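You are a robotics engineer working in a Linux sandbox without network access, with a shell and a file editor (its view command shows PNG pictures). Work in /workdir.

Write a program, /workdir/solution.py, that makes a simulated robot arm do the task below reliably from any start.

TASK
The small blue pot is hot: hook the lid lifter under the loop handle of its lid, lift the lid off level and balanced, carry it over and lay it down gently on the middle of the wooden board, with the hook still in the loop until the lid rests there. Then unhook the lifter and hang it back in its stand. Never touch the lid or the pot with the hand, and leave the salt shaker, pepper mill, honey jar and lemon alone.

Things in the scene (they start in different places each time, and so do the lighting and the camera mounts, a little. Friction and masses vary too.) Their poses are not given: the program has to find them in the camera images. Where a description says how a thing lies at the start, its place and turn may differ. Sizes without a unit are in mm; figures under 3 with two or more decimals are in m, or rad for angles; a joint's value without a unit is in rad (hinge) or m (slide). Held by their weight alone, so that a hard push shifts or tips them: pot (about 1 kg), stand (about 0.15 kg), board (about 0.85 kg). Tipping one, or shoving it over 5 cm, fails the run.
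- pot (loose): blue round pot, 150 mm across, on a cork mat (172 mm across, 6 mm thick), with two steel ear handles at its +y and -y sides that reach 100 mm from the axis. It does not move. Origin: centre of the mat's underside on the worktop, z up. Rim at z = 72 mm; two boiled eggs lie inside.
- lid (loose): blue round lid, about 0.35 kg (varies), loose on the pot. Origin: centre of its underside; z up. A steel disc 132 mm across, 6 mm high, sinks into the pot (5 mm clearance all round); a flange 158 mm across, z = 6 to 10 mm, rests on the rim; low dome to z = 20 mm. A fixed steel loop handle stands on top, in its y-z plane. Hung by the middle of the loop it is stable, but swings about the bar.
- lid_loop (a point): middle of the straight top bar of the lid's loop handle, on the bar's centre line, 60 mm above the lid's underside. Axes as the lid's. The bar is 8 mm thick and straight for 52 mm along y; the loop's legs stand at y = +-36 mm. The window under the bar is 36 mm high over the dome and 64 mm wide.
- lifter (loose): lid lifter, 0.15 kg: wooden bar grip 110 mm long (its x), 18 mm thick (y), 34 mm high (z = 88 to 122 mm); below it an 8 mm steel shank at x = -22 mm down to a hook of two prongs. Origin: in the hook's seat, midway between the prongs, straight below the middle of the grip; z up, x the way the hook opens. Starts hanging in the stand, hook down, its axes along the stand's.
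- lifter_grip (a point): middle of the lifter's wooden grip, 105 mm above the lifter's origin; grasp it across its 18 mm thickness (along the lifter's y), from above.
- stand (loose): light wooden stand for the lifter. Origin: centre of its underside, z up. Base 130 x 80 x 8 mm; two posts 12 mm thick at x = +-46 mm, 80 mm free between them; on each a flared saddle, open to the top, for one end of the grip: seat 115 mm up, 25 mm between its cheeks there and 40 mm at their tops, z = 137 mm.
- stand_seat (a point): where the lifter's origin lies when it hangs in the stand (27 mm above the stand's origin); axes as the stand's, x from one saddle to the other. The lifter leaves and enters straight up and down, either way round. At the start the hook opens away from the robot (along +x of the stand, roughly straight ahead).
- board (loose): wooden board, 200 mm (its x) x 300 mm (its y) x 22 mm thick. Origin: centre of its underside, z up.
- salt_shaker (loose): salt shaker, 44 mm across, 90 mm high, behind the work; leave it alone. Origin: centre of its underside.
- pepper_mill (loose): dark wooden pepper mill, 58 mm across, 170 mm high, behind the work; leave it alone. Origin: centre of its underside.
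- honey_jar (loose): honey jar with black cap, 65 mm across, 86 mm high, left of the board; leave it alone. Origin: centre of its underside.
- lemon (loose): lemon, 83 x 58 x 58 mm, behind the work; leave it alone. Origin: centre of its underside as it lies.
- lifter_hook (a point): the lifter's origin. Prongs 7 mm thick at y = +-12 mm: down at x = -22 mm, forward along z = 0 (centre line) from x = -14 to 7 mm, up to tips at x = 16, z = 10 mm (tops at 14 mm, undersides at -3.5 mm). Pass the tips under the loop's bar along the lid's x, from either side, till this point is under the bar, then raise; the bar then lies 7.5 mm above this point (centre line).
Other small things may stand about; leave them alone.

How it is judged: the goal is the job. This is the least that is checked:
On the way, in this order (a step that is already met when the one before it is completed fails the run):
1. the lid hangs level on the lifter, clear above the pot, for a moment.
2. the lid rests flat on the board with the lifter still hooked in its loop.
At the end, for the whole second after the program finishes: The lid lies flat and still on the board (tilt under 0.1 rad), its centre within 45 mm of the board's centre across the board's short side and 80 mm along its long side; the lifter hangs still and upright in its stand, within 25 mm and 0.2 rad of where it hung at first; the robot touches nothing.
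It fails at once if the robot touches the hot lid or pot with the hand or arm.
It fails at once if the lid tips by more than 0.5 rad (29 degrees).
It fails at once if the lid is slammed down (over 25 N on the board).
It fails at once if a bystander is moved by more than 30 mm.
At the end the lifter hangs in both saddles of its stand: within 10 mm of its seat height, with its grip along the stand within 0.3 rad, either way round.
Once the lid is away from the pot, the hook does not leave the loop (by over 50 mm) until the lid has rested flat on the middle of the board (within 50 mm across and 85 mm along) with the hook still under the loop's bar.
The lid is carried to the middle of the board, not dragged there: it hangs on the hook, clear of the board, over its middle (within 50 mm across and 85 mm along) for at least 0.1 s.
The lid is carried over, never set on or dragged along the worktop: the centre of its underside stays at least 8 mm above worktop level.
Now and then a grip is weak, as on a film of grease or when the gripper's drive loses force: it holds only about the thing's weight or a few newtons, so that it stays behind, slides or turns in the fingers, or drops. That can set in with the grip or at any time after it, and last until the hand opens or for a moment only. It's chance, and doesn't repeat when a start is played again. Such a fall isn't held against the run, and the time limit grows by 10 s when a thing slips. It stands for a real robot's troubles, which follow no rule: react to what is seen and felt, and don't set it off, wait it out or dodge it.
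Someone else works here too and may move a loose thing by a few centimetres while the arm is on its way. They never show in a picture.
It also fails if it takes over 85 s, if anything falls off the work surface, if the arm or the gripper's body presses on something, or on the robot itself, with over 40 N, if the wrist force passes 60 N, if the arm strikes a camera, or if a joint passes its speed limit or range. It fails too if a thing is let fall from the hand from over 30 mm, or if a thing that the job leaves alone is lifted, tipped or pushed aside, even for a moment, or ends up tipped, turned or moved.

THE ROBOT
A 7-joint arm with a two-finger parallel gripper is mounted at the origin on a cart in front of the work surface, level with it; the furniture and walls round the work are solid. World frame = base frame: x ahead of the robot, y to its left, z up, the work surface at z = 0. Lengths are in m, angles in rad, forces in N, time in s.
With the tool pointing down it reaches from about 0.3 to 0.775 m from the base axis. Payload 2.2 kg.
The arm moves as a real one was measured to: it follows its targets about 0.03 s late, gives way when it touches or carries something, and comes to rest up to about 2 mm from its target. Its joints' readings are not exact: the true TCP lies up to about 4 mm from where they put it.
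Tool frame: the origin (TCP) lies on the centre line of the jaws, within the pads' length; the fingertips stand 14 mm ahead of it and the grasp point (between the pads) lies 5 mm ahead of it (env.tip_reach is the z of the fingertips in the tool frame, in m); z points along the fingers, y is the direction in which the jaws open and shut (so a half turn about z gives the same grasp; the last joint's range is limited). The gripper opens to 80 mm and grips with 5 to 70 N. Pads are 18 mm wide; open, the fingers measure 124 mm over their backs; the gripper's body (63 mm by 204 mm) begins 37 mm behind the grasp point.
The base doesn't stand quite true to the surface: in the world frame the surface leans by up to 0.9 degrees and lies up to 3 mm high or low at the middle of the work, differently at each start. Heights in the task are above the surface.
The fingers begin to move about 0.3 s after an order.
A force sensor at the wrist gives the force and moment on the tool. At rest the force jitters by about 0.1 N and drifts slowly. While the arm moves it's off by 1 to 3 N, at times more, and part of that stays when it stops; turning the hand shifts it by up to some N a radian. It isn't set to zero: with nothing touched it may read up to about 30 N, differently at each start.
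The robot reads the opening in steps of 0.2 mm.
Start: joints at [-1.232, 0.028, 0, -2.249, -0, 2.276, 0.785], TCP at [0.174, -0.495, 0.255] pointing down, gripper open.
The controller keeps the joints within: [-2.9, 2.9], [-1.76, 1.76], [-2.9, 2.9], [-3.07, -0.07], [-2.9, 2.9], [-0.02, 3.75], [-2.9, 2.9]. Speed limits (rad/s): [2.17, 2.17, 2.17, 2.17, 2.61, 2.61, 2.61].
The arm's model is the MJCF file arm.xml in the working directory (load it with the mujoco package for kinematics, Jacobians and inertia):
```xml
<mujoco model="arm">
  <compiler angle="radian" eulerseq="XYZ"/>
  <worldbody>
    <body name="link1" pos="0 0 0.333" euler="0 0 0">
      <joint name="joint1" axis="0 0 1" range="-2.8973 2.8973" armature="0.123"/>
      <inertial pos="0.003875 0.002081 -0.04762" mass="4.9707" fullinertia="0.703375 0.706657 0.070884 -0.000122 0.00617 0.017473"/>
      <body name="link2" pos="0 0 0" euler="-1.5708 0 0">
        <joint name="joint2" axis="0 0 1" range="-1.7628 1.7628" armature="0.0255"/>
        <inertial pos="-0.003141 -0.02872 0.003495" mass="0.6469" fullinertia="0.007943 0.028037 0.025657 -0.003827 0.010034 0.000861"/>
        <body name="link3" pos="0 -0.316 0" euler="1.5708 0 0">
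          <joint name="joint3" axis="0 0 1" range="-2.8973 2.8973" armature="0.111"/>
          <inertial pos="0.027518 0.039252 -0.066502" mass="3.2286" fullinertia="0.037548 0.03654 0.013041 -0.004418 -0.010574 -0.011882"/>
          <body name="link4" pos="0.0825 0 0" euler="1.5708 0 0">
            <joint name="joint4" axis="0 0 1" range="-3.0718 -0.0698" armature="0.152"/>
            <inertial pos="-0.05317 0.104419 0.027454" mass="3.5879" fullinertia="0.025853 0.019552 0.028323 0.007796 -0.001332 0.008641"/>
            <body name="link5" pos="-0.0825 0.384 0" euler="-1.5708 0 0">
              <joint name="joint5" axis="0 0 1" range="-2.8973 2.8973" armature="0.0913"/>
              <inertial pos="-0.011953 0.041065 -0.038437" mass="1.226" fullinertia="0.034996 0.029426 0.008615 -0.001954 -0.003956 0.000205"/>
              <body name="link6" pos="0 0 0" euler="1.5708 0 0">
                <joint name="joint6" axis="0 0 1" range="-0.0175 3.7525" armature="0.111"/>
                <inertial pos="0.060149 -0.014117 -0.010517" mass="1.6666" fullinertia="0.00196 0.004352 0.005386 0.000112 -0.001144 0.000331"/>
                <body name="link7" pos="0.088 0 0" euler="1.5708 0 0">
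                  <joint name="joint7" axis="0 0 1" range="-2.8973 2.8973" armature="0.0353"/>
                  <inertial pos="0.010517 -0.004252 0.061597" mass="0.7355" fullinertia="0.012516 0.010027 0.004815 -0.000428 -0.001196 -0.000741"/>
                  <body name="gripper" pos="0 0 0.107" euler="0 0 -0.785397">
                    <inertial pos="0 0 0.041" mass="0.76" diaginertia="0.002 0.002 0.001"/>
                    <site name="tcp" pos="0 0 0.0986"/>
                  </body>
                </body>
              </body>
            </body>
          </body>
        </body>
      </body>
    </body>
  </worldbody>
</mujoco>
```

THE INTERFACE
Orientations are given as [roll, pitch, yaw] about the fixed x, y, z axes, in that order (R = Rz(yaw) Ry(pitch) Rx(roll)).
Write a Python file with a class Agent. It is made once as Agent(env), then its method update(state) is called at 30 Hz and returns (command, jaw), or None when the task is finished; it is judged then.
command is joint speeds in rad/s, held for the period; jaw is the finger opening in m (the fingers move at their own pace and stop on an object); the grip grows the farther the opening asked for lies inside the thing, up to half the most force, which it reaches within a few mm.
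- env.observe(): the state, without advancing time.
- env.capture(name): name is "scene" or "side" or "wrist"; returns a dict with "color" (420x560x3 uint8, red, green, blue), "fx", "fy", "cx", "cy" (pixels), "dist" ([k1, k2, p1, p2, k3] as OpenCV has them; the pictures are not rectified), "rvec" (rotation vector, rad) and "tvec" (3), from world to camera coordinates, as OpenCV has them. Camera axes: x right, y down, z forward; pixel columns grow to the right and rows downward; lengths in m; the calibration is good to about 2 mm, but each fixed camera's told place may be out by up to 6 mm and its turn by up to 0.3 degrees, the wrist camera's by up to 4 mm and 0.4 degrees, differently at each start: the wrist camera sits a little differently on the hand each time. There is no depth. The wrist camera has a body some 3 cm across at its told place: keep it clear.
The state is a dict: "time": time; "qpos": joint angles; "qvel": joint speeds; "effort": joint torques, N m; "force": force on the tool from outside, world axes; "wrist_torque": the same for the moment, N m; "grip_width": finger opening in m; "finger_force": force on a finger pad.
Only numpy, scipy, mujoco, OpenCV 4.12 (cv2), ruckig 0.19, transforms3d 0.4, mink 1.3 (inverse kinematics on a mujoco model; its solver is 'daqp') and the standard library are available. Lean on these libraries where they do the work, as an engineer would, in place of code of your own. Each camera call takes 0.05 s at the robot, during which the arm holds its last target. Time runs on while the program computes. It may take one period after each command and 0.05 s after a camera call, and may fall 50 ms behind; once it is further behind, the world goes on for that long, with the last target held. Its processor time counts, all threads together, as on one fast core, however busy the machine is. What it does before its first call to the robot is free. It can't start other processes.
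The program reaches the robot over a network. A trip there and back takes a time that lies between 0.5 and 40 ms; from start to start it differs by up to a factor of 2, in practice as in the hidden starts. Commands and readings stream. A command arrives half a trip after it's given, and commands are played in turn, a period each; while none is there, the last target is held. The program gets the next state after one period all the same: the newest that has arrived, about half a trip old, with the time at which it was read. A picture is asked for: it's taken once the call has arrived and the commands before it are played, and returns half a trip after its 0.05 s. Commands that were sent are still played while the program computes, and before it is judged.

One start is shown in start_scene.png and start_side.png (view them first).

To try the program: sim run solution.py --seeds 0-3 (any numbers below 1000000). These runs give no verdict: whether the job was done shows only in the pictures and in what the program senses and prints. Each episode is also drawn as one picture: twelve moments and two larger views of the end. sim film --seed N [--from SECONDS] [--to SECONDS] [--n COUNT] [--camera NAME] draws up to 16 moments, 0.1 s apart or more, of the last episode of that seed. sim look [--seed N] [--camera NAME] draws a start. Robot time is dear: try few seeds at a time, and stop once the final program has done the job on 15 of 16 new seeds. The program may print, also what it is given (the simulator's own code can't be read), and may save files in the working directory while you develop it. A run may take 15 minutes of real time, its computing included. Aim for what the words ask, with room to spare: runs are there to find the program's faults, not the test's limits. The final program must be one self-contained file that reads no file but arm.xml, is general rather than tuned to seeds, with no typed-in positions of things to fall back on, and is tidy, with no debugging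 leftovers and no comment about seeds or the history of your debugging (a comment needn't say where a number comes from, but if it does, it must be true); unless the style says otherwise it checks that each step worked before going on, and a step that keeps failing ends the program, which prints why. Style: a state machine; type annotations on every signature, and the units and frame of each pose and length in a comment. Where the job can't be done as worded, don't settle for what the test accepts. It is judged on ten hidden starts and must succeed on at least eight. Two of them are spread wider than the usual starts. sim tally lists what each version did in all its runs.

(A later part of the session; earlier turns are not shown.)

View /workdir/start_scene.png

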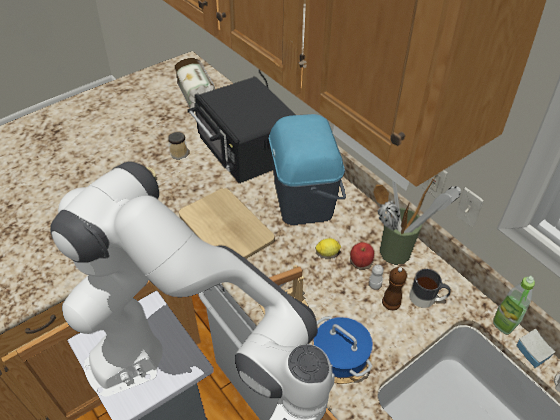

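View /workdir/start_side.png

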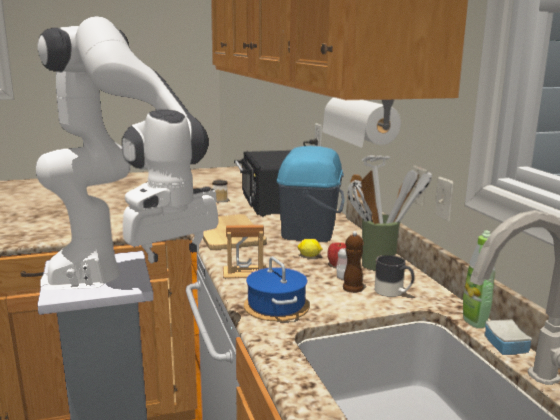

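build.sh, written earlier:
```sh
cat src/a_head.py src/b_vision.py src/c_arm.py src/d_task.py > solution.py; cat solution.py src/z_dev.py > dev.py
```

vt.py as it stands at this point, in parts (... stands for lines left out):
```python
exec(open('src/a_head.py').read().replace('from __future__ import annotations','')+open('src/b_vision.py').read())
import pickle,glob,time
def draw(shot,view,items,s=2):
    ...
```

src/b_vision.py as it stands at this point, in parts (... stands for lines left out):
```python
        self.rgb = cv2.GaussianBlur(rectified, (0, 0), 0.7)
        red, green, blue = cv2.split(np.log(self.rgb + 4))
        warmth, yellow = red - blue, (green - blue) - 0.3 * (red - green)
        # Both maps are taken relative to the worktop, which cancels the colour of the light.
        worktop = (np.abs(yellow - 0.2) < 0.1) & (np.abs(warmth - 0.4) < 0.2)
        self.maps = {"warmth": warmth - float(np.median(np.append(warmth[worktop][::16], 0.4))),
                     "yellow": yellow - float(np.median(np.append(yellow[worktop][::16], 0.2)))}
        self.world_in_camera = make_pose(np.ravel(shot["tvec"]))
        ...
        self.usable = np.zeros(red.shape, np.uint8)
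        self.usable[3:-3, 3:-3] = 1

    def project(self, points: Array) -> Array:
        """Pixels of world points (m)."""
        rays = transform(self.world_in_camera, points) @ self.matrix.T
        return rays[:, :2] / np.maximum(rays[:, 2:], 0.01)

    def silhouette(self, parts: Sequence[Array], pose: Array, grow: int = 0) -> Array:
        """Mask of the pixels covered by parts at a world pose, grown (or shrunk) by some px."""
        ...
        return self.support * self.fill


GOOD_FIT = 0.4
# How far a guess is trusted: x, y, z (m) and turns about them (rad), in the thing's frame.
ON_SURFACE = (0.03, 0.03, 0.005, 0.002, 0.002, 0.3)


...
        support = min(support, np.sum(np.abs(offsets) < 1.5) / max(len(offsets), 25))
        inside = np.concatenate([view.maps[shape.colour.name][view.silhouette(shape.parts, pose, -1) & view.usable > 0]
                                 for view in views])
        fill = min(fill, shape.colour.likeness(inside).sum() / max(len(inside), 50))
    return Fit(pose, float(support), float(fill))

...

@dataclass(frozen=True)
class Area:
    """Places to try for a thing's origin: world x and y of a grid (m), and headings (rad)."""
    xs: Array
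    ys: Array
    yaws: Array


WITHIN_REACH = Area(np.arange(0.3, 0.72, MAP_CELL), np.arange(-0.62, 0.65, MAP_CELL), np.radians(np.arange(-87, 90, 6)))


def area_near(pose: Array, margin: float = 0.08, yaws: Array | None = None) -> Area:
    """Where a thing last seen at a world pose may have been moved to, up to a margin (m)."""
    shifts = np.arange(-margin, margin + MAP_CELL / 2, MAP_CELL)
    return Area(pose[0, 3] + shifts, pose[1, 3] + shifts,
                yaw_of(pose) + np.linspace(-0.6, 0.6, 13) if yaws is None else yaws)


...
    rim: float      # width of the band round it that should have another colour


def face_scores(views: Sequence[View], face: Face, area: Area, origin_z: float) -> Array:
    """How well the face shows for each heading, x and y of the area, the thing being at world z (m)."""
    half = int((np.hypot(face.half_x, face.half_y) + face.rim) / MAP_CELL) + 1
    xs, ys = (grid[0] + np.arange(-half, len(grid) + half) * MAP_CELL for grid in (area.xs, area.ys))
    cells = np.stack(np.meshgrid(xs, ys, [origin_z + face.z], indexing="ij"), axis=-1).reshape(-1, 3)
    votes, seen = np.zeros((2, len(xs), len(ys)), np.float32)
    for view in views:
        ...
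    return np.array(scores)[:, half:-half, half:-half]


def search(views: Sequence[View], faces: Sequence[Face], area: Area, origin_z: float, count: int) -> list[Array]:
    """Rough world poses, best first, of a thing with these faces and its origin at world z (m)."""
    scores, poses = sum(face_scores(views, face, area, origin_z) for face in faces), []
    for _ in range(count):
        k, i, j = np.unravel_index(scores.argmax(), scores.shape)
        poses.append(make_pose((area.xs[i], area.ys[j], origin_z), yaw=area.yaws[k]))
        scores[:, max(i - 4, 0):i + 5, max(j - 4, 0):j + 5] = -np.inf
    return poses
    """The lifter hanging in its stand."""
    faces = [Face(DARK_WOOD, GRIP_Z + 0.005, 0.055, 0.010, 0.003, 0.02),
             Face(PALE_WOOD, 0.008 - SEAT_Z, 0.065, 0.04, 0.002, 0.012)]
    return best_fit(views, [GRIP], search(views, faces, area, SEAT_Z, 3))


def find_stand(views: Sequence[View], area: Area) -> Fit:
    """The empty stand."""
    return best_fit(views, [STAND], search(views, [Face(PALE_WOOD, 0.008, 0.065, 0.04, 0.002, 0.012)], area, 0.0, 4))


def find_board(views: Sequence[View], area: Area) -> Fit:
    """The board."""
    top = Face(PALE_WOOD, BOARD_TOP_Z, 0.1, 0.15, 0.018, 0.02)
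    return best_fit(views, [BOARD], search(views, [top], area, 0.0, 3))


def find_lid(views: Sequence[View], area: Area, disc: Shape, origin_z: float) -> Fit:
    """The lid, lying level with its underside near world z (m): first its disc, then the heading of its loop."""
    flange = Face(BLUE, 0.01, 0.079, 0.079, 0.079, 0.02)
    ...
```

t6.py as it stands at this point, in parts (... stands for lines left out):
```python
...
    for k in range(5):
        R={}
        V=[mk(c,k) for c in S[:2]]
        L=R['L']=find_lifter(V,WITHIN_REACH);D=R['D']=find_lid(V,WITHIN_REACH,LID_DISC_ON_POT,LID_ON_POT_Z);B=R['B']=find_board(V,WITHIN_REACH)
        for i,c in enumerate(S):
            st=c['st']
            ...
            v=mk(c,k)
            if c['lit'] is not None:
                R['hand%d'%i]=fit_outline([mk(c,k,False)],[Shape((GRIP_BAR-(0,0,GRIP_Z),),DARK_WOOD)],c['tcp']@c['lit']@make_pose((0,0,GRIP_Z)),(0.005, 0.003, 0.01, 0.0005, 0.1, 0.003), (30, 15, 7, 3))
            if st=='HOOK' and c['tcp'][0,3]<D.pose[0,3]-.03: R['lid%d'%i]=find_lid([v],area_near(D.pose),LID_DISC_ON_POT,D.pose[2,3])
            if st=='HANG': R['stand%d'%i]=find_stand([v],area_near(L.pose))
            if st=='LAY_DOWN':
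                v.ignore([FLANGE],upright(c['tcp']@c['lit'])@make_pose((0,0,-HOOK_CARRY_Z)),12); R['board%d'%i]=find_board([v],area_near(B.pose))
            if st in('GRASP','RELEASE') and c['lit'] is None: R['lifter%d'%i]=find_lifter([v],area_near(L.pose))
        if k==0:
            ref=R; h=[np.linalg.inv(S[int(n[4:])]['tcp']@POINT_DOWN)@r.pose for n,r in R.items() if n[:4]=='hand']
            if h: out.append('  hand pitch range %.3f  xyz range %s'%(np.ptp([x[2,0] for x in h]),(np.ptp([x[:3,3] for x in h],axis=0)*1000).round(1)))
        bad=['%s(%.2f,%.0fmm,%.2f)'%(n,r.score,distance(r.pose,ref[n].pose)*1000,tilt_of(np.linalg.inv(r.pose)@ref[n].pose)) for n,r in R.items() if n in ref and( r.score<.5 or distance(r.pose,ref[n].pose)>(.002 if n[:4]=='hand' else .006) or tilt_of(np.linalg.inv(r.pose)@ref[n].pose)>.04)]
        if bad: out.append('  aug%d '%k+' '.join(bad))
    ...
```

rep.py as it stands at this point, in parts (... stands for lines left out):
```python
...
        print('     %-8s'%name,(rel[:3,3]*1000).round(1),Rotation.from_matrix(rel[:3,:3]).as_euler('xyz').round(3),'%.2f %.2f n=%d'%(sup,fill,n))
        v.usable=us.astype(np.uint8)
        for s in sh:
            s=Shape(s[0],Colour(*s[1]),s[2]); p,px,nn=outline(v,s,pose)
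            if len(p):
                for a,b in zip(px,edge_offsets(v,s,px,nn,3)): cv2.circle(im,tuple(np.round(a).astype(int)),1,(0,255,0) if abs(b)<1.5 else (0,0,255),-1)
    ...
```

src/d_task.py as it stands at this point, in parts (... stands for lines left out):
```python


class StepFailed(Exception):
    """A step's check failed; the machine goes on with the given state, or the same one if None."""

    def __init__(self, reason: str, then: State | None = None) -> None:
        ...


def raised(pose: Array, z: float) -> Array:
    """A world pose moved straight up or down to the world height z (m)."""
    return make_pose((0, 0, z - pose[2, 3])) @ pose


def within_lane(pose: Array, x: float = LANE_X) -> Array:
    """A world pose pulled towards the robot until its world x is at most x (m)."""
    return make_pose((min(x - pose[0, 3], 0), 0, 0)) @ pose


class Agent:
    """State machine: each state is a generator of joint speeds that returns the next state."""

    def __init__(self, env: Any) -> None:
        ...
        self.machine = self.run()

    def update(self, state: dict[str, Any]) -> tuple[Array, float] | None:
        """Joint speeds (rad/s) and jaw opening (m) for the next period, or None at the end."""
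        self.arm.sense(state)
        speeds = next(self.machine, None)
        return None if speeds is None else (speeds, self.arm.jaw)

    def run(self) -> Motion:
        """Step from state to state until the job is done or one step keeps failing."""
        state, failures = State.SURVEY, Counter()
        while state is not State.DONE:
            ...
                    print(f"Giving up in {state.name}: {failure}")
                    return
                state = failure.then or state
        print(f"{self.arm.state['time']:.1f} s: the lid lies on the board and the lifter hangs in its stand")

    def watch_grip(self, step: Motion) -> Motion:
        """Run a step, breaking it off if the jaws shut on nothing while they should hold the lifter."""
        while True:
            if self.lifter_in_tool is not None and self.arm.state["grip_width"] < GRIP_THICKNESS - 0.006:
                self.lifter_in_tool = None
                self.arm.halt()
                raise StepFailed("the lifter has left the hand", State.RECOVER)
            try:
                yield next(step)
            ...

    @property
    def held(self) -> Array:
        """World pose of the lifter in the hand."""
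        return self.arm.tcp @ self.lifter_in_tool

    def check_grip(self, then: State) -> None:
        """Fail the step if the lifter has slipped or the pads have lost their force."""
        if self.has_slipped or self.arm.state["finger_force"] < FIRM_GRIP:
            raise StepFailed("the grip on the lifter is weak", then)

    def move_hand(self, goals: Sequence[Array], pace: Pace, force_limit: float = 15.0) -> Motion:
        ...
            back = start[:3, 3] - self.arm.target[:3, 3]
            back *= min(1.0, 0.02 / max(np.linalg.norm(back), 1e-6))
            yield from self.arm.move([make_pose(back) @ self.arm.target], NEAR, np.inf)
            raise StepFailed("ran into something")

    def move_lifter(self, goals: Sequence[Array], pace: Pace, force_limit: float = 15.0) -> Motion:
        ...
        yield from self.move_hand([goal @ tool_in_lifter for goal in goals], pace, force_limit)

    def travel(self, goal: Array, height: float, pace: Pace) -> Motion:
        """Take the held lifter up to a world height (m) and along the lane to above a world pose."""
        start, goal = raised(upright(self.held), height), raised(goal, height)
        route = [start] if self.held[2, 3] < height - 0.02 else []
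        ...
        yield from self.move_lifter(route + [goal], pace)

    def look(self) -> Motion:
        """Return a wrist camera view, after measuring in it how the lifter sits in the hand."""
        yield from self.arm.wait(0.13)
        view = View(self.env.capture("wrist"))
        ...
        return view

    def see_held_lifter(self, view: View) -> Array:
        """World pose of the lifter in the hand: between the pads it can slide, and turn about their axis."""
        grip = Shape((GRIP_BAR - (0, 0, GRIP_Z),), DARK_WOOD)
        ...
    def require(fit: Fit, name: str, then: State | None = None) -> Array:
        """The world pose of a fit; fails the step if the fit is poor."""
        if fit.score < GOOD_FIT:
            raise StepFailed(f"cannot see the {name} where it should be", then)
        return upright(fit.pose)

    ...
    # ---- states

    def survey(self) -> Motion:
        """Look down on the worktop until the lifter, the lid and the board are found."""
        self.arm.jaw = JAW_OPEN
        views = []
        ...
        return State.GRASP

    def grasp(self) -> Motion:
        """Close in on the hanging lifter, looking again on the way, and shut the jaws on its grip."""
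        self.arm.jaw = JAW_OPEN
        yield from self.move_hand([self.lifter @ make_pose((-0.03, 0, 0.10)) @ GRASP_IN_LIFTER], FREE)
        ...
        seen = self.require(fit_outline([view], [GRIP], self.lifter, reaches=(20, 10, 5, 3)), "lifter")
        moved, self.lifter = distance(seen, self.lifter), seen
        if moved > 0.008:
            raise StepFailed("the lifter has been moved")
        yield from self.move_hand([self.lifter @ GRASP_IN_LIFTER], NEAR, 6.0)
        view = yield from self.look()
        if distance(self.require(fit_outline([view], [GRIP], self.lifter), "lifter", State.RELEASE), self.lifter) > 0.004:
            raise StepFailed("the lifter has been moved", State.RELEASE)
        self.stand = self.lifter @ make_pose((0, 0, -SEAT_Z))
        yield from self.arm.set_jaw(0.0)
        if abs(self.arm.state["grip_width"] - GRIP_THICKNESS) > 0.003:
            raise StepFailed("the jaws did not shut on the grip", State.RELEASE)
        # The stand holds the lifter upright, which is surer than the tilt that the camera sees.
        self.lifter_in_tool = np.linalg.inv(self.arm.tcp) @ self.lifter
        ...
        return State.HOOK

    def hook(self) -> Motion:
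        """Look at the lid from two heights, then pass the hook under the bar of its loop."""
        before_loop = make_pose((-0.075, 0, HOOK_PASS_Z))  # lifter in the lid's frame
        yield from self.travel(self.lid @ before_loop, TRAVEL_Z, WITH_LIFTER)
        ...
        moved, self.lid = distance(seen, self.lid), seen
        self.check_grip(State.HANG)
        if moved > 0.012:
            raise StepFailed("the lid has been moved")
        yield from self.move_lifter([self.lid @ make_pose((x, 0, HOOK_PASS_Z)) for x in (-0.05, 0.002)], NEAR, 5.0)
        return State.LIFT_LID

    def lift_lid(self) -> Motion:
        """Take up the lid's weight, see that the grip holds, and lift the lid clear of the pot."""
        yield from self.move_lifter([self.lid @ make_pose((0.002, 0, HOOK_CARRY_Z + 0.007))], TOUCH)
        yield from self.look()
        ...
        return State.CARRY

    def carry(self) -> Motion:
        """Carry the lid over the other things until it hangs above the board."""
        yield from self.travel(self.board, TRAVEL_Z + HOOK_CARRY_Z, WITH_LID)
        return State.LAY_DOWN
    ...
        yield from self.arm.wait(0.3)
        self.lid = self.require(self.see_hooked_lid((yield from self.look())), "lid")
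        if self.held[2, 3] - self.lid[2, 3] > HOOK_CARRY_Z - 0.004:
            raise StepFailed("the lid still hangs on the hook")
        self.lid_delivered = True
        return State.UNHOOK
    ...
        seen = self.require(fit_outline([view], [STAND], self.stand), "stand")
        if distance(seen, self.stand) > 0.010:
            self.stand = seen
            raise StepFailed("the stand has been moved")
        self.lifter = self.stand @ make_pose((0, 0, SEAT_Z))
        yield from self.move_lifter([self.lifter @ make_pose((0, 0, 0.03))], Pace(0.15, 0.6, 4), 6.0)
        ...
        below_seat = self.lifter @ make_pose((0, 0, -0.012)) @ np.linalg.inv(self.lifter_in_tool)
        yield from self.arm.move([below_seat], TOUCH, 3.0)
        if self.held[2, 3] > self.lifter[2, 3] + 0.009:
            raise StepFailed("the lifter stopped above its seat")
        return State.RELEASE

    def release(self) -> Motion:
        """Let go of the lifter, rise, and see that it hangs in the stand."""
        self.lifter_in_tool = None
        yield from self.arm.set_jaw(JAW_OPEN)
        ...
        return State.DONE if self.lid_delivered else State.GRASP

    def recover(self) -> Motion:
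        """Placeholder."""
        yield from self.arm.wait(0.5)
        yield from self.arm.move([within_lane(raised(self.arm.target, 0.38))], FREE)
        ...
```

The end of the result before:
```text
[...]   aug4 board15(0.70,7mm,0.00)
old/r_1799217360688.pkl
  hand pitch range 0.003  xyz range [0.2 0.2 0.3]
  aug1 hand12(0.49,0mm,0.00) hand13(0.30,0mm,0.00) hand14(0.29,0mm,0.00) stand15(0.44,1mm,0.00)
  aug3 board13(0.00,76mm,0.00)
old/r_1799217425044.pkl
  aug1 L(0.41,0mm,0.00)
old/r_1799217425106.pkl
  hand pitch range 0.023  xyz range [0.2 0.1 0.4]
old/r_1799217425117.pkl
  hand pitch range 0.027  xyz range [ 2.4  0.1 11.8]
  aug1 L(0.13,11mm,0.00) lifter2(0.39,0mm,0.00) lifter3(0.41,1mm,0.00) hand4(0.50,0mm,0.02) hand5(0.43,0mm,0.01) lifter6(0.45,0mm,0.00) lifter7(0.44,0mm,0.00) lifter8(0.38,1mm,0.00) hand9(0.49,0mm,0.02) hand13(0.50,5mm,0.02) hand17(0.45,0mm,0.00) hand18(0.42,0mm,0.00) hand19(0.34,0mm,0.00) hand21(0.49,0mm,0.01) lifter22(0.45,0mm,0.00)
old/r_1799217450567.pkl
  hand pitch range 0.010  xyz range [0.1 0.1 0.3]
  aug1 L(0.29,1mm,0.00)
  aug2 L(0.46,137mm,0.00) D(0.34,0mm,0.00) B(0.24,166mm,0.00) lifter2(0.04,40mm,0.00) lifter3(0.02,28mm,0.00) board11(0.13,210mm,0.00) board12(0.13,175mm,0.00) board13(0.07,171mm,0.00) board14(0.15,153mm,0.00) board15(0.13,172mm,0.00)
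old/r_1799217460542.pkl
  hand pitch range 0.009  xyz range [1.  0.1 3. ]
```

```bash
cd /workdir; python - <<'E'
def rep(a,b):
    global s
    assert a in s,a
    s=s.replace(a,b)
s=open('src/b_vision.py').read()
rep('''        # Both maps are taken relative to the worktop, which cancels the colour of the light.
        worktop = (np.abs(yellow - 0.2) < 0.1) & (np.abs(warmth - 0.4) < 0.2)
''','''        # Both maps are taken relative to the speckled beige worktop, which cancels the colour of the light.
        speckle = cv2.blur(np.abs(green - cv2.blur(green, (15, 15))), (15, 15))
        worktop = (speckle > 0.04) & (np.abs(warmth - 0.45) < 0.35)
''')
rep("shape.colour.likeness(inside).sum()","np.sqrt(shape.colour.likeness(inside)).sum()")
open('src/b_vision.py','w').write(s)
E
OMP_NUM_THREADS=1 python t6.py 'data/r_*' 'old/r_*' | grep -v 'hand pitch'; sed -i 's/Colour(\*s\[1\])/Colour(*s[1]) if len(s[1])==5 else Colour(*s[1][:3],.01,s[1][3])/' rep.py;  python rep.py data/r_1799217853_21ca.pkl 12:20 | tail -26
```

View /workdir/m.png

```text
data/r_1799217801_304f.pkl
  aug1 L(0.34,1mm,0.00)
  aug2 lifter4(0.71,7mm,0.00)
data/r_1799217801_6e74.pkl
  aug1 L(0.31,1mm,0.00)
data/r_1799217801_85e4.pkl
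  aug1 L(0.45,0mm,0.00)
data/r_1799217801_c968.pkl
  aug1 L(0.45,0mm,0.00) lifter4(0.76,6mm,0.00) lifter10(0.89,10mm,0.00) lifter11(0.85,11mm,0.00)
data/r_1799217841_e205.pkl
data/r_1799217841_e977.pkl
  aug1 L(0.19,2mm,0.00)
data/r_1799217842_f593.pkl
data/r_1799217853_21ca.pkl
  aug1 L(0.82,8mm,0.00) board13(1.00,10mm,0.00)
  aug3 board15(0.71,9mm,0.00)
  aug4 board13(0.65,12mm,0.00)
old/r_1799217360688.pkl
  aug1 stand15(0.47,1mm,0.00)
old/r_1799217425044.pkl
  aug1 L(0.45,0mm,0.00)
old/r_1799217425106.pkl
old/r_1799217425117.pkl
  aug1 L(0.15,11mm,0.00) lifter2(0.48,0mm,0.00) lifter3(0.48,1mm,0.00) lifter8(0.46,1mm,0.00) hand13(0.59,5mm,0.02) hand18(0.43,0mm,0.00) hand19(0.49,0mm,0.00)
old/r_1799217450567.pkl
  aug1 L(0.34,1mm,0.00)
old/r_1799217460542.pkl
11 LIFT_LID 19.3 wrist tcp [450.3  77.4 260.1]
     hand     [-0.2 -0.6 -4.5] [ 0.002  0.149 -0.002] 0.97 0.98 n=1
     disc     [447.7  79.3  95.6] [-0.004 -0.003 -0.248] 1.00 0.94 n=1
12 LAY_DOWN 23.1 wrist tcp [422.5 395.2 349.2]
     hand     [-0.1 -0.6 -4.7] [ 0.002  0.149 -0.002] 0.96 0.98 n=1
     board    [422.8 391.  -11.6] [0.    0.    0.115] 1.00 1.00 n=1
13 LAY_DOWN 25.2 wrist tcp [421.4 391.6 220.6]
     hand     [-0.2 -0.6 -4.7] [ 0.002  0.149 -0.002] 0.96 0.99 n=1
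     board    [423.3 390.  -10.4] [-0.    -0.     0.115] 1.00 1.00 n=1
14 LAY_DOWN 26.6 wrist tcp [422.  390.5 183.7]
     hand     [-0.1 -0.6 -4.7] [ 0.002  0.148 -0.002] 0.99 0.99 n=1
     board    [423.5 389.8 -10.4] [-0.     0.     0.115] 0.99 1.00 n=1
15 LAY_DOWN 28.8 wrist tcp [422.6 390.7 161.2]
     hand     [-0.2 -0.7 -4.8] [ 0.002  0.149 -0.002] 1.00 0.99 n=1
     disc     [417.9 390.1   9.8] [-0.008  0.     0.116] 1.00 0.93 n=1
16 UNHOOK 31.1 wrist tcp [362.7 383.9 193.8]
     hand     [-0.2 -0.6 -4.7] [ 0.002  0.148 -0.002] 0.96 0.99 n=1
     disc     [418.1 389.7   9. ] [-0.     0.     0.118] 1.00 0.97 n=1
17 HANG 35.3 wrist tcp [ 487.6 -428.6  298. ]
     hand     [-0.2 -0.5 -4.6] [ 0.002  0.151 -0.002] 0.93 1.00 n=1
     stand    [ 560.4 -374.9   -9.3] [-0.001 -0.002 -0.456] 0.89 0.99 n=1
18 HANG 36.4 wrist tcp [ 560.2 -374.2  283.1]
     hand     [-0.2 -0.6 -4.6] [ 0.002  0.15  -0.001] 0.96 1.00 n=1
     stand    [ 559.4 -375.7  -10.7] [ 0.     0.    -0.456] 1.00 1.00 n=1
19 RELEASE 41.2 wrist tcp [ 532.7 -361.3  228.5]
     grip     [ 560.4 -375.4   20.5] [ 0.     0.    -0.456] 0.96 1.00 n=1
```

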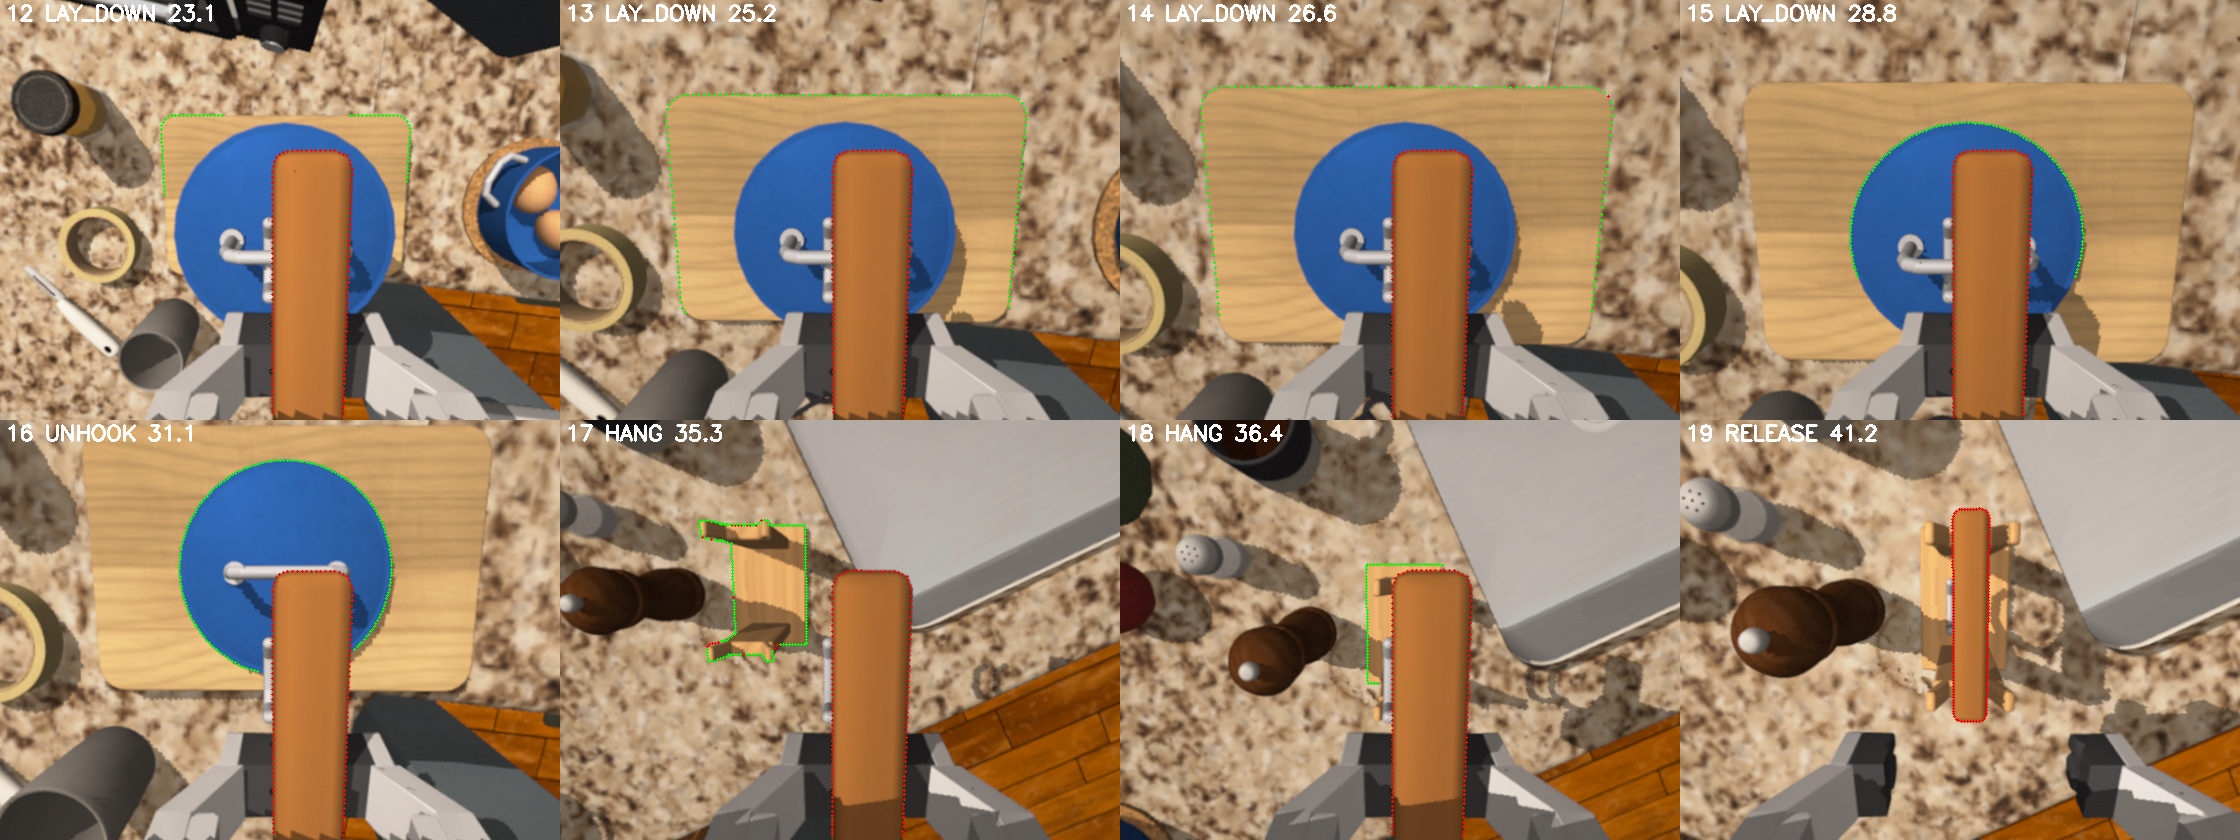

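```bash
cd /workdir; python - <<'E'
def rep(a,b):
    global s
    assert a in s,a
    s=s.replace(a,b)
s=open('src/b_vision.py').read()
rep('''    """Places to try for a thing's origin: world x and y of a grid (m), and headings (rad)."""
    xs: Array
    ys: Array
    yaws: Array
''','''    """Places to try for a thing's origin: world x and y of a grid (m), world z (m), and headings (rad)."""
    xs: Array
    ys: Array
    z: float
    yaws: Array
''')
a=s.index("WITHIN_REACH ="); b=s.index("def area_near")
s=s[:a]+'''def within_reach(z: float) -> Area:
    """Anywhere the arm can work, at world z (m), facing away from the robot."""
    return Area(np.arange(0.3, 0.72, MAP_CELL), np.arange(-0.62, 0.65, MAP_CELL), z, np.radians(np.arange(-87, 90, 6)))


'''+s[b:]
rep("pose[1, 3] + shifts,\n","pose[1, 3] + shifts, pose[2, 3],\n")
rep(", origin_z: float) -> Array:",") -> Array:"); rep("x and y of the area, the thing being at world z (m).","x and y of the area.")
rep("[origin_z + face.z]","[area.z + face.z]"); rep("origin_z: float, count","count"); rep(" with these faces and its origin at world z (m)."," with these faces.")
rep("face, area, origin_z)","face, area)"); rep("area.ys[j], origin_z)","area.ys[j], area.z)")
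rep("area, SEAT_Z, 3","area, 3"); rep("area, 0.0, 4","area, 4"); rep("search(views, [top], area, 0.0, 3))","search(views, [top], area, 3), reaches=(20, 14, 9, 5, 3))")
s=s[:s.index("def find_lid")]+'''def find_disc(views: Sequence[View], area: Area, disc: Shape) -> Fit:
    """The lid, lying level, by its disc alone; its heading is taken to be the middle one of the area."""
    flange = Face(BLUE, 0.01, 0.079, 0.079, 0.079, 0.02)
    places = Area(area.xs, area.ys, area.z, np.median(area.yaws, keepdims=True))
    return best_fit(views, [disc], search(views, [flange], places, 2), ON_SURFACE[:5] + (1e-4,))


def find_lid(views: Sequence[View], area: Area) -> Fit:
    """The lid on the pot: first its disc, then the heading of its loop."""
    centre = find_disc(views, area, LID_DISC_ON_POT).pose
    bar = Face(STEEL, BAR_Z, 0.004, 0.034, 0.003, 0.008)
    turned, = search(views, [bar], area_near(centre, MAP_CELL, area.yaws), 1)
    return fit_outline(views, [LID_DISC_ON_POT, LOOP], make_pose(centre[:3, 3], yaw=yaw_of(turned)), reaches=(7, 4, 3))

'''
rep("ON_SURFACE = (0.03, 0.03, 0.005,","ON_SURFACE = (0.03, 0.03, 0.008,")
open('src/b_vision.py','w').write(s)
s=open('t6.py').read()
s=s.replace("find_lifter(V,WITHIN_REACH)","find_lifter(V,within_reach(SEAT_Z))").replace("WITHIN_REACH,LID_DISC_ON_POT,LID_ON_POT_Z","within_reach(LID_ON_POT_Z)").replace("WITHIN_REACH","within_reach(0)").replace(",LID_DISC_ON_POT,D.pose[2,3]","").replace("find_stand([v],area_near(L.pose))","find_stand([v],area_near(L.pose@make_pose((0,0,-SEAT_Z))))")
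open('t6.py','w').write(s)
E
cat > src/d_task.py <<'E'

# ---------------------------------------------------------------------------- task

GRIP_IN_LIFTER = make_pose((0, 0, GRIP_Z))
# TCP in the lifter's frame. The hand leans back, which keeps the wrist away from the wall cabinets.
GRASP_IN_LIFTER = make_pose((0, 0, GRIP_Z), pitch=-0.15) @ POINT_DOWN @ make_pose((0, 0, -0.005))
OVERLOOK_IN_LIFTER = make_pose((-0.03, 0, 0.10)) @ GRASP_IN_LIFTER  # TCP when the whole grip is in view
JAW_OPEN = 0.055    # m
FIRM_GRIP = 20.0    # N on a pad
TRAVEL_Z = 0.19     # m, world; a load travels with its lowest point here, above the pepper mill
LANE_X = 0.48       # m, world; long moves stay this near, clear of the things at the back
SURVEY_Y = (-0.28, 0.12, -0.08, 0.38, -0.45)  # m, world; where the hand looks down from
MAX_ATTEMPTS = 4    # of any one step


class State(Enum):
    SURVEY = auto()
    GRASP = auto()
    TAKE_OUT = auto()
    HOOK = auto()
    LIFT_LID = auto()
    CARRY = auto()
    LAY_DOWN = auto()
    UNHOOK = auto()
    HANG = auto()
    RELEASE = auto()
    RECOVER = auto()
    DONE = auto()


class StepFailed(Exception):
    """A step's check failed; the machine goes on with the given state, or the same one if None."""

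    def __init__(self, reason: str, then: State | None = None) -> None:
        super().__init__(reason)
        self.then = then


def raised(pose: Array, z: float) -> Array:
    """A world pose moved straight up or down to the world height z (m)."""
    return make_pose((0, 0, z - pose[2, 3])) @ pose


def within_lane(pose: Array, x: float = LANE_X) -> Array:
    """A world pose pulled towards the robot until its world x is at most x (m)."""
    return make_pose((min(x - pose[0, 3], 0), 0, 0)) @ pose


def require(fit: Fit, name: str, then: State | None = None, least: float = GOOD_FIT) -> Array:
    """The upright world pose of a fit; fails the step if the fit is poor."""
    if fit.score < least:
        raise StepFailed(f"cannot see the {name} where it should be", then)
    return upright(fit.pose)


class Agent:
    """State machine: each state is a generator of joint speeds that returns the next state."""

    def __init__(self, env: Any) -> None:
        self.env = env
        self.arm = Arm()
        # Latest world poses of the things; `seat` is that of the lifter hanging in its stand.
        self.seat = self.lid = self.board = np.eye(4)
        self.lifter_in_tool: Array | None = None    # None while the hand is empty
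        self.has_slipped = False                    # since the jaws last shut
        self.lid_delivered = False
        self.steps: dict[State, Callable[[], Motion]] = {
            State.SURVEY: self.survey, State.GRASP: self.grasp, State.TAKE_OUT: self.take_out,
            State.HOOK: self.hook, State.LIFT_LID: self.lift_lid, State.CARRY: self.carry,
            State.LAY_DOWN: self.lay_down, State.UNHOOK: self.unhook, State.HANG: self.hang,
            State.RELEASE: self.release, State.RECOVER: self.recover}
        self.machine = self.run()

    def update(self, state: dict[str, Any]) -> tuple[Array, float] | None:
        """Joint speeds (rad/s) and jaw opening (m) for the next period, or None at the end."""
        self.arm.sense(state)
        speeds = next(self.machine, None)
        return None if speeds is None else (speeds, self.arm.jaw)

    def run(self) -> Motion:
        """Step from state to state until the job is done or one step keeps failing."""
        state, failures = State.SURVEY, Counter()
        while state is not State.DONE:
            try:
                state = yield from self.watch_grip(self.steps[state]())
            except StepFailed as failure:
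                failures[state] += 1
                if failures[state] >= MAX_ATTEMPTS or failure.then is State.DONE:
                    print(f"{self.arm.state['time']:.1f} s: giving up in {state.name}: {failure}")
                    return
                print(f"{self.arm.state['time']:.1f} s: {state.name}: {failure}")
                state = failure.then or state
        print(f"{self.arm.state['time']:.1f} s: the lid lies on the board and the lifter hangs in its stand")

    def watch_grip(self, step: Motion) -> Motion:
        """Run a step, breaking it off if the jaws shut on nothing while they should hold the lifter."""
        while True:
            if self.lifter_in_tool is not None and self.arm.state["grip_width"] < GRIP_THICKNESS - 0.006:
                self.lifter_in_tool = None
                self.arm.halt()
                raise StepFailed("the lifter has left the hand", State.RECOVER)
            try:
                yield next(step)
            except StopIteration as end:
                return end.value

    # ---- moving

    @property
    def held(self) -> Array:
        """World pose of the lifter in the hand."""
        return self.arm.tcp @ self.lifter_in_tool

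    def move_hand(self, goals: Sequence[Array], pace: Pace, force_limit: float = 15.0,
                  then: State | None = None) -> Motion:
        """Move the TCP through world poses; on meeting more than a force (N), back off and fail the step."""
        start = self.arm.target
        if not (yield from self.arm.move(goals, pace, force_limit)):
            back = start[:3, 3] - self.arm.target[:3, 3]
            back *= min(1.0, 0.02 / max(np.linalg.norm(back), 1e-6))
            yield from self.arm.move([make_pose(back) @ self.arm.target], NEAR, np.inf)
            raise StepFailed("ran into something", then)

    def move_lifter(self, goals: Sequence[Array], pace: Pace, force_limit: float = 15.0,
                    then: State | None = None) -> Motion:
        """Move the held lifter through world poses, as move_hand does the TCP."""
        tool_in_lifter = np.linalg.inv(self.lifter_in_tool)
        yield from self.move_hand([goal @ tool_in_lifter for goal in goals], pace, force_limit, then)

    def travel(self, goal: Array, height: float, pace: Pace) -> Motion:
        """Take the held lifter up to a world height (m) and along the lane to above a world pose."""
        start, goal = raised(upright(self.held), height), raised(goal, height)
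        route = [start] if self.held[2, 3] < height - 0.02 else []
        if distance(start, goal) > 0.15:
            for end, share in ((start, 0.25), (goal, 0.75)):
                if end[0, 3] > LANE_X + 0.02:
                    route.append(within_lane(make_pose(start[:3, 3] + share * (goal - start)[:3, 3],
                                                       yaw=yaw_of(start) + share * (yaw_of(goal) - yaw_of(start)))))
        yield from self.move_lifter(route + [goal], pace)

    # ---- sensing

    def look(self) -> Motion:
        """Return a wrist camera view, after measuring in it how the lifter sits in the hand."""
        yield from self.arm.wait(0.13)
        view = View(self.env.capture("wrist"))
        self.arm.sense(self.env.observe())
        if self.lifter_in_tool is not None:
            self.measure_hold(view)
            view.ignore(LIFTER_PARTS, self.held, 4)
        view.ignore(self.arm.hand_parts(), self.arm.tcp, 16)
        return view

    def measure_hold(self, view: View) -> None:
        """Update the lifter's pose in the hand: between the pads it can slide, and turn about their axis."""
        before = self.held @ GRIP_IN_LIFTER
        guesses = [before @ make_pose((0, 0, -sink), pitch=turn)
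                   for sink in (0, 0.012) for turn in (0, 0.15, -0.15, 0.35, -0.35, 0.6, -0.6)]
        fit = best_fit([view], [Shape((GRIP_BAR - (0, 0, GRIP_Z),), DARK_WOOD)], guesses,
                       (0.005, 0.003, 0.01, 0.0005, 0.1, 0.0005), (30, 15, 7, 3))
        require(fit, "lifter in the hand", least=ROUGH_FIT)
        change = np.linalg.inv(before) @ fit.pose
        if tilt_of(change) < 0.06:   # within the noise of the picture
            change[:3, :3] = np.eye(3)
        self.has_slipped |= bool(change[2, 3] < -0.003 or tilt_of(change) > 0)
        self.lifter_in_tool = np.linalg.inv(self.arm.tcp) @ before @ change @ np.linalg.inv(GRIP_IN_LIFTER)

    @property
    def grip_is_weak(self) -> bool:
        """Whether the lifter has slipped or the pads have lost their force."""
        return self.has_slipped or self.arm.state["finger_force"] < FIRM_GRIP

    def check_grip(self, then: State) -> None:
        """Fail the step if the grip is weak."""
        if self.grip_is_weak:
            raise StepFailed("the grip on the lifter is weak", then)

    def see_hooked_lid(self, view: View) -> Fit:
        """The lid hanging on the hook, where the grip hides its loop."""
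        guess = upright(self.held) @ make_pose((0, 0, -HOOK_CARRY_Z))
        return fit_outline([view], [LID_DISC], guess, (0.01, 0.01, 0.01, 0.01, 0.01, 1e-4), (20, 10, 5, 3))

    def see_board(self, view: View) -> Array:
        """World pose of the board, seen past the lid on the hook."""
        view.ignore([FLANGE], upright(self.held) @ make_pose((0, 0, -HOOK_CARRY_Z)), 12)
        return require(find_board([view], area_near(self.board)), "board")

    # ---- states

    def survey(self) -> Motion:
        """Look down on the worktop until the lifter, the lid and the board are found."""
        self.arm.jaw = JAW_OPEN
        views = []
        for y in SURVEY_Y:
            yield from self.move_hand([make_pose((0.40, y, 0.42), pitch=-0.32) @ POINT_DOWN], FREE)
            views.append((yield from self.look()))
            if len(views) < 2:
                continue
            fits = {"lifter": find_lifter(views, within_reach(SEAT_Z)), "board": find_board(views, within_reach(0.0)),
                    "lid": find_lid(views, within_reach(LID_ON_POT_Z))}
            if all(fit.score >= GOOD_FIT for fit in fits.values()):
                break
        self.seat, self.board, self.lid = (require(fit, name, least=ROUGH_FIT) for name, fit in fits.items())
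        return State.GRASP

    def grasp(self) -> Motion:
        """Close in on the hanging lifter, looking again on the way, and shut the jaws on its grip."""
        self.arm.jaw = JAW_OPEN
        yield from self.move_hand([self.seat @ OVERLOOK_IN_LIFTER], FREE)
        self.seat = require(find_lifter([(yield from self.look())], area_near(self.seat)), "lifter", State.SURVEY)
        for gap, pace, then in ((0.04, WITH_LIFTER, None), (0.0, NEAR, State.RELEASE)):
            yield from self.move_hand([self.seat @ make_pose((0, 0, gap)) @ GRASP_IN_LIFTER], pace, 8.0, then)
            view = yield from self.look()
            seen = require(fit_outline([view], [GRIP], self.seat, reaches=(20, 10, 5, 3)), "lifter", then)
            along, across, _ = np.abs((np.linalg.inv(self.seat) @ seen)[:3, 3])
            if along > 0.012 or across > 0.004:
                raise StepFailed("the lifter has been moved", then)
            self.seat = seen
        yield from self.arm.set_jaw(0.0)
        if abs(self.arm.state["grip_width"] - GRIP_THICKNESS) > 0.003:
            raise StepFailed("the jaws did not shut on the grip", State.RELEASE)
        self.lifter_in_tool = np.linalg.inv(self.arm.tcp) @ self.seat
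        yield from self.look()
        self.has_slipped = False
        self.check_grip(State.RELEASE)
        return State.TAKE_OUT

    def take_out(self) -> Motion:
        """Raise the lifter a little, see that it came along, and then take it right out of the stand."""
        yield from self.move_hand([make_pose((0, 0, 0.010)) @ self.arm.target], NEAR, 8.0, State.RELEASE)
        yield from self.look()
        self.check_grip(State.RELEASE)
        yield from self.move_lifter([raised(self.seat, TRAVEL_Z - 0.015)], WITH_LIFTER, then=State.HANG)
        yield from self.look()
        self.check_grip(State.HANG)
        return State.HOOK

    def hook(self) -> Motion:
        """Look at the lid from two heights, then pass the hook under the bar of its loop."""
        before_loop = make_pose((-0.075, 0, HOOK_PASS_Z))  # lifter in the lid's frame
        yield from self.travel(self.lid @ before_loop, TRAVEL_Z, WITH_LIFTER)
        self.lid = require(find_lid([(yield from self.look())], area_near(self.lid)), "lid")
        self.check_grip(State.HANG)
        start = self.lid @ before_loop
        yield from self.move_lifter([raised(start, TRAVEL_Z - 0.02), start], WITH_LIFTER, 8.0)
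        seen = require(find_lid([(yield from self.look())], area_near(self.lid)), "lid")
        moved, self.lid = distance(seen, self.lid), seen
        self.check_grip(State.HANG)
        if moved > 0.012:
            raise StepFailed("the lid has been moved")
        yield from self.move_lifter([self.lid @ make_pose((x, 0, HOOK_PASS_Z)) for x in (-0.05, 0)],
                                    NEAR, 5.0, State.UNHOOK)
        view = yield from self.look()
        self.check_grip(State.UNHOOK)
        seen = require(fit_outline([view], [LID_DISC_ON_POT], self.lid), "lid", State.UNHOOK)
        if np.linalg.norm((seen - self.held)[:2, 3]) > 0.007:
            raise StepFailed("the hook is not under the middle of the loop", State.UNHOOK)
        return State.LIFT_LID

    def lift_lid(self) -> Motion:
        """Take up the lid's weight, see that the grip holds, and lift the lid clear of the pot."""
        yield from self.move_lifter([self.lid @ make_pose((0, 0, HOOK_CARRY_Z + 0.007))], TOUCH, then=State.UNHOOK)
        yield from self.look()
        self.check_grip(State.UNHOOK)
        yield from self.move_lifter([self.lid @ make_pose((0, 0, HOOK_CARRY_Z + 0.045))], WITH_LID, then=State.UNHOOK)
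        yield from self.arm.wait(0.2)
        fit = self.see_hooked_lid((yield from self.look()))
        if fit.score < ROUGH_FIT or fit.pose[2, 3] < self.lid[2, 3] + 0.015:
            raise StepFailed("the lid did not come up level with the hook", State.UNHOOK)
        return State.CARRY

    def carry(self) -> Motion:
        """Carry the lid over the other things until it hangs above the board."""
        yield from self.travel(self.board, TRAVEL_Z + HOOK_CARRY_Z, WITH_LID)
        self.board = self.see_board((yield from self.look()))
        return State.LAY_DOWN

    def lay_down(self) -> Motion:
        """Lower the lid on to the middle of the board, following the board if it is moved meanwhile."""
        def hook_above_board(gap: float) -> Array:
            """World pose of the lifter that leaves a gap (m) between lid and board."""
            return self.board @ make_pose((0, 0, BOARD_TOP_Z + HOOK_CARRY_Z + gap))

        for gap in (0.05, 0.014, 0.014, 0.014):
            yield from self.move_lifter([hook_above_board(gap)], WITH_LID, 8.0)
            self.board = self.see_board((yield from self.look()))
            if gap < 0.02 and distance(self.held, hook_above_board(gap)) < 0.01:
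                break
        yield from self.move_lifter([hook_above_board(-0.011)], TOUCH, 8.0)
        yield from self.arm.wait(0.3)
        view = yield from self.look()
        self.lid = require(self.see_hooked_lid(view), "lid")
        self.board = self.see_board(view)
        if self.held[2, 3] - self.lid[2, 3] > HOOK_CARRY_Z - 0.004:
            raise StepFailed("the lid still hangs on the hook")
        if np.linalg.norm((self.lid - self.board)[:2, 3]) > 0.025:
            yield from self.move_lifter([self.lid @ make_pose((0, 0, HOOK_CARRY_Z + 0.02))], TOUCH)
            raise StepFailed("the lid is not on the middle of the board")
        self.lid_delivered = True
        return State.UNHOOK

    def unhook(self) -> Motion:
        """Sink the hook below the bar, draw it back out of the loop, and see that the lid stays behind."""
        yield from self.move_lifter([self.lid @ make_pose((0, 0, HOOK_PASS_Z))], NEAR, 8.0)
        yield from self.move_lifter([self.lid @ make_pose((-0.045, 0, HOOK_PASS_Z))], NEAR, 5.0)
        yield from self.move_lifter([self.lid @ make_pose((-0.055, 0, BAR_Z + 0.015))], WITH_LIFTER, 8.0)
        disc = LID_DISC if self.lid_delivered else LID_DISC_ON_POT
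        seen = require(find_disc([(yield from self.look())], area_near(self.lid), disc), "lid", State.DONE, ROUGH_FIT)
        if seen[2, 3] > self.lid[2, 3] + 0.012:
            raise StepFailed("the lid came along with the hook")
        self.lid = seen
        return State.HANG if self.lid_delivered or self.grip_is_weak else State.HOOK

    def hang(self) -> Motion:
        """Find the stand from beside it, and lower the lifter into its saddles, looking again on the way."""
        seat_in_stand = make_pose((0, 0, SEAT_Z))
        stand = self.seat @ np.linalg.inv(seat_in_stand)
        yield from self.travel(within_lane(stand @ make_pose((-0.04, -0.08, 0)), LANE_X + 0.05), TRAVEL_Z, WITH_LIFTER)
        stand = require(find_stand([(yield from self.look())], area_near(stand)), "stand")
        self.seat = raised(stand, self.seat[2, 3])
        for z in (TRAVEL_Z - 0.015, self.seat[2, 3] + 0.03):
            yield from self.move_lifter([raised(self.seat, z)], WITH_LIFTER, 7.0)
            seen = require(fit_outline([(yield from self.look())], [STAND], stand), "stand", least=ROUGH_FIT)
            if np.linalg.norm((seen - stand)[:2, 3]) > 0.008:
                raise StepFailed("the stand has been moved")
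        below_seat = self.seat @ make_pose((0, 0, -0.010)) @ np.linalg.inv(self.lifter_in_tool)
        yield from self.arm.move([below_seat], TOUCH, 3.0)
        if self.held[2, 3] > self.seat[2, 3] + 0.008:
            raise StepFailed("the lifter stopped above its seat")
        return State.RELEASE

    def release(self) -> Motion:
        """Let go of the lifter, rise, and see that it hangs in the stand."""
        self.lifter_in_tool = None
        yield from self.arm.set_jaw(JAW_OPEN)
        overlook = self.seat @ OVERLOOK_IN_LIFTER
        yield from self.move_hand([raised(self.arm.target, overlook[2, 3] - 0.04), overlook], WITH_LIFTER)
        seen = require(find_lifter([(yield from self.look())], area_near(self.seat)), "lifter", State.RECOVER)
        sits_high, self.seat = seen[2, 3] > self.seat[2, 3] + 0.008, raised(seen, self.seat[2, 3])
        if sits_high:
            raise StepFailed("the lifter is not down in its saddles", State.RECOVER)
        return State.DONE if self.lid_delivered else State.GRASP

    def recover(self) -> Motion:
        """Placeholder."""
        yield from self.arm.wait(0.5)
        yield from self.arm.move([within_lane(raised(self.arm.target, 0.38))], FREE)
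        yield from self.look()
        self.env.capture("scene"); self.env.capture("side")
        raise StepFailed("dropped", State.DONE)
E
sed -i 's/^GOOD_FIT = 0.4$/GOOD_FIT = 0.4\nROUGH_FIT = 0.2     # enough where the thing is known to be near, or is looked at again/' src/b_vision.py
OMP_NUM_THREADS=1 python t6.py 'data/r_*' | grep -v 'hand pitch'; mv data/r_* old/; sh build.sh; sim run dev.py --seeds 1,9,12-17 | grep -v drawn
```

```text
data/r_1799217801_304f.pkl
  aug1 L(0.34,1mm,0.00)
  aug2 lifter4(0.72,7mm,0.00)
data/r_1799217801_6e74.pkl
  aug1 L(0.32,1mm,0.00)
data/r_1799217801_85e4.pkl
  aug1 L(0.46,0mm,0.00)
data/r_1799217801_c968.pkl
  aug1 L(0.45,0mm,0.00) lifter10(0.89,10mm,0.00) lifter11(0.86,11mm,0.00) lifter19(0.90,10mm,0.00)
data/r_1799217841_e205.pkl
data/r_1799217841_e977.pkl
  aug1 L(0.16,7mm,0.00)
data/r_1799217842_f593.pkl
data/r_1799217853_21ca.pkl
  aug1 L(0.92,20mm,0.00)
seed 1: ran (41.4 s, 1.22 s of it while the program computed)
  peaks (forces smoothed over 0.04 s; joint_speed as a share of its limit): {'wrist_N': 6.63, 'joint_speed': 0.52}
  printed:
    40.0 s: the lid lies on the board and the lifter hangs in its stand
    data/r_1799218218_8faa.pkl SURVEY 0.0 GRASP 3.3 TAKE_OUT 8.4 HOOK 10.4 LIFT_LID 14.8 CARRY 17.9 LAY_DOWN 23.2 UNHOOK 28.6 HANG 30.9 RELEASE 37.7
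seed 9: ran (43.7 s, 1.38 s of it while the program computed)
  peaks (forces smoothed over 0.04 s; joint_speed as a share of its limit): {'wrist_N': 7.05, 'joint_speed': 0.59}; upsets: ['board was moved 22 mm at 27.1 s']
  printed:
    42.3 s: the lid lies on the board and the lifter hangs in its stand
    data/r_1799218218_ec7e.pkl SURVEY 0.0 GRASP 3.3 TAKE_OUT 8.4 HOOK 10.4 LIFT_LID 14.9 CARRY 18.0 LAY_DOWN 24.4 UNHOOK 30.9 HANG 33.3 RELEASE 40.0
seed 12: ran (40.64 s, 1.19 s of it while the program computed)
  peaks (forces smoothed over 0.04 s; joint_speed as a share of its limit): {'wrist_N': 6.79, 'joint_speed': 0.52}
  printed:
    39.2 s: the lid lies on the board and the lifter hangs in its stand
    data/r_1799218218_bada.pkl SURVEY 0.0 GRASP 3.3 TAKE_OUT 8.3 HOOK 10.2 LIFT_LID 14.6 CARRY 17.7 LAY_DOWN 22.9 UNHOOK 28.2 HANG 30.6 RELEASE 37.0
seed 13: ran (42.13 s, 1.17 s of it while the program computed)
  peaks (forces smoothed over 0.04 s; joint_speed as a share of its limit): {'wrist_N': 4.56, 'joint_speed': 0.55}; upsets: ['board was moved 32 mm at 24.3 s']
  printed:
    40.7 s: the lid lies on the board and the lifter hangs in its stand
    data/r_1799218218_a44d.pkl SURVEY 0.0 GRASP 3.3 TAKE_OUT 9.0 HOOK 11.0 LIFT_LID 15.6 CARRY 18.7 LAY_DOWN 23.3 UNHOOK 28.6 HANG 31.0 RELEASE 38.4
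seed 14: ran (43.75 s, 3.56 s of it while the program computed)
  peaks (forces smoothed over 0.04 s; joint_speed as a share of its limit): {'wrist_N': 5.38, 'joint_speed': 0.68}
  printed:
    42.3 s: the lid lies on the board and the lifter hangs in its stand
    data/r_1799218259_bc8d.pkl SURVEY 0.0 GRASP 3.3 TAKE_OUT 8.4 HOOK 10.4 LIFT_LID 15.5 CARRY 19.1 LAY_DOWN 24.1 UNHOOK 30.1 HANG 32.7 RELEASE 40.0
seed 15: ran (42.83 s, 1.23 s of it while the program computed)
  peaks (forces smoothed over 0.04 s; joint_speed as a share of its limit): {'wrist_N': 5.14, 'joint_speed': 0.52}
  printed:
    41.5 s: the lid lies on the board and the lifter hangs in its stand
    data/r_1799218260_ddd6.pkl SURVEY 0.0 GRASP 3.3 TAKE_OUT 9.1 HOOK 11.1 LIFT_LID 16.1 CARRY 19.2 LAY_DOWN 23.4 UNHOOK 28.7 HANG 31.1 RELEASE 39.1
seed 16: ran (41.49 s, 1.19 s of it while the program computed)
  peaks (forces smoothed over 0.04 s; joint_speed as a share of its limit): {'wrist_N': 6.69, 'joint_speed': 0.57}; upsets: ['board was moved 20 mm at 24.3 s']
  printed:
    40.1 s: the lid lies on the board and the lifter hangs in its stand
    data/r_1799218262_7e89.pkl SURVEY 0.0 GRASP 3.3 TAKE_OUT 8.4 HOOK 10.3 LIFT_LID 15.2 CARRY 18.3 LAY_DOWN 23.3 UNHOOK 28.6 HANG 31.0 RELEASE 37.8
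seed 17: ran (42.34 s, 1.14 s of it while the program computed)
  peaks (forces smoothed over 0.04 s; joint_speed as a share of its limit): {'wrist_N': 5.11, 'joint_speed': 0.53}
  printed:
    41.0 s: the lid lies on the board and the lifter hangs in its stand
    data/r_1799218266_a607.pkl SURVEY 0.0 GRASP 3.3 TAKE_OUT 9.1 HOOK 11.1 LIFT_LID 15.9 CARRY 19.1 LAY_DOWN 23.0 UNHOOK 28.3 HANG 30.7 RELEASE 38.7
8 run
```

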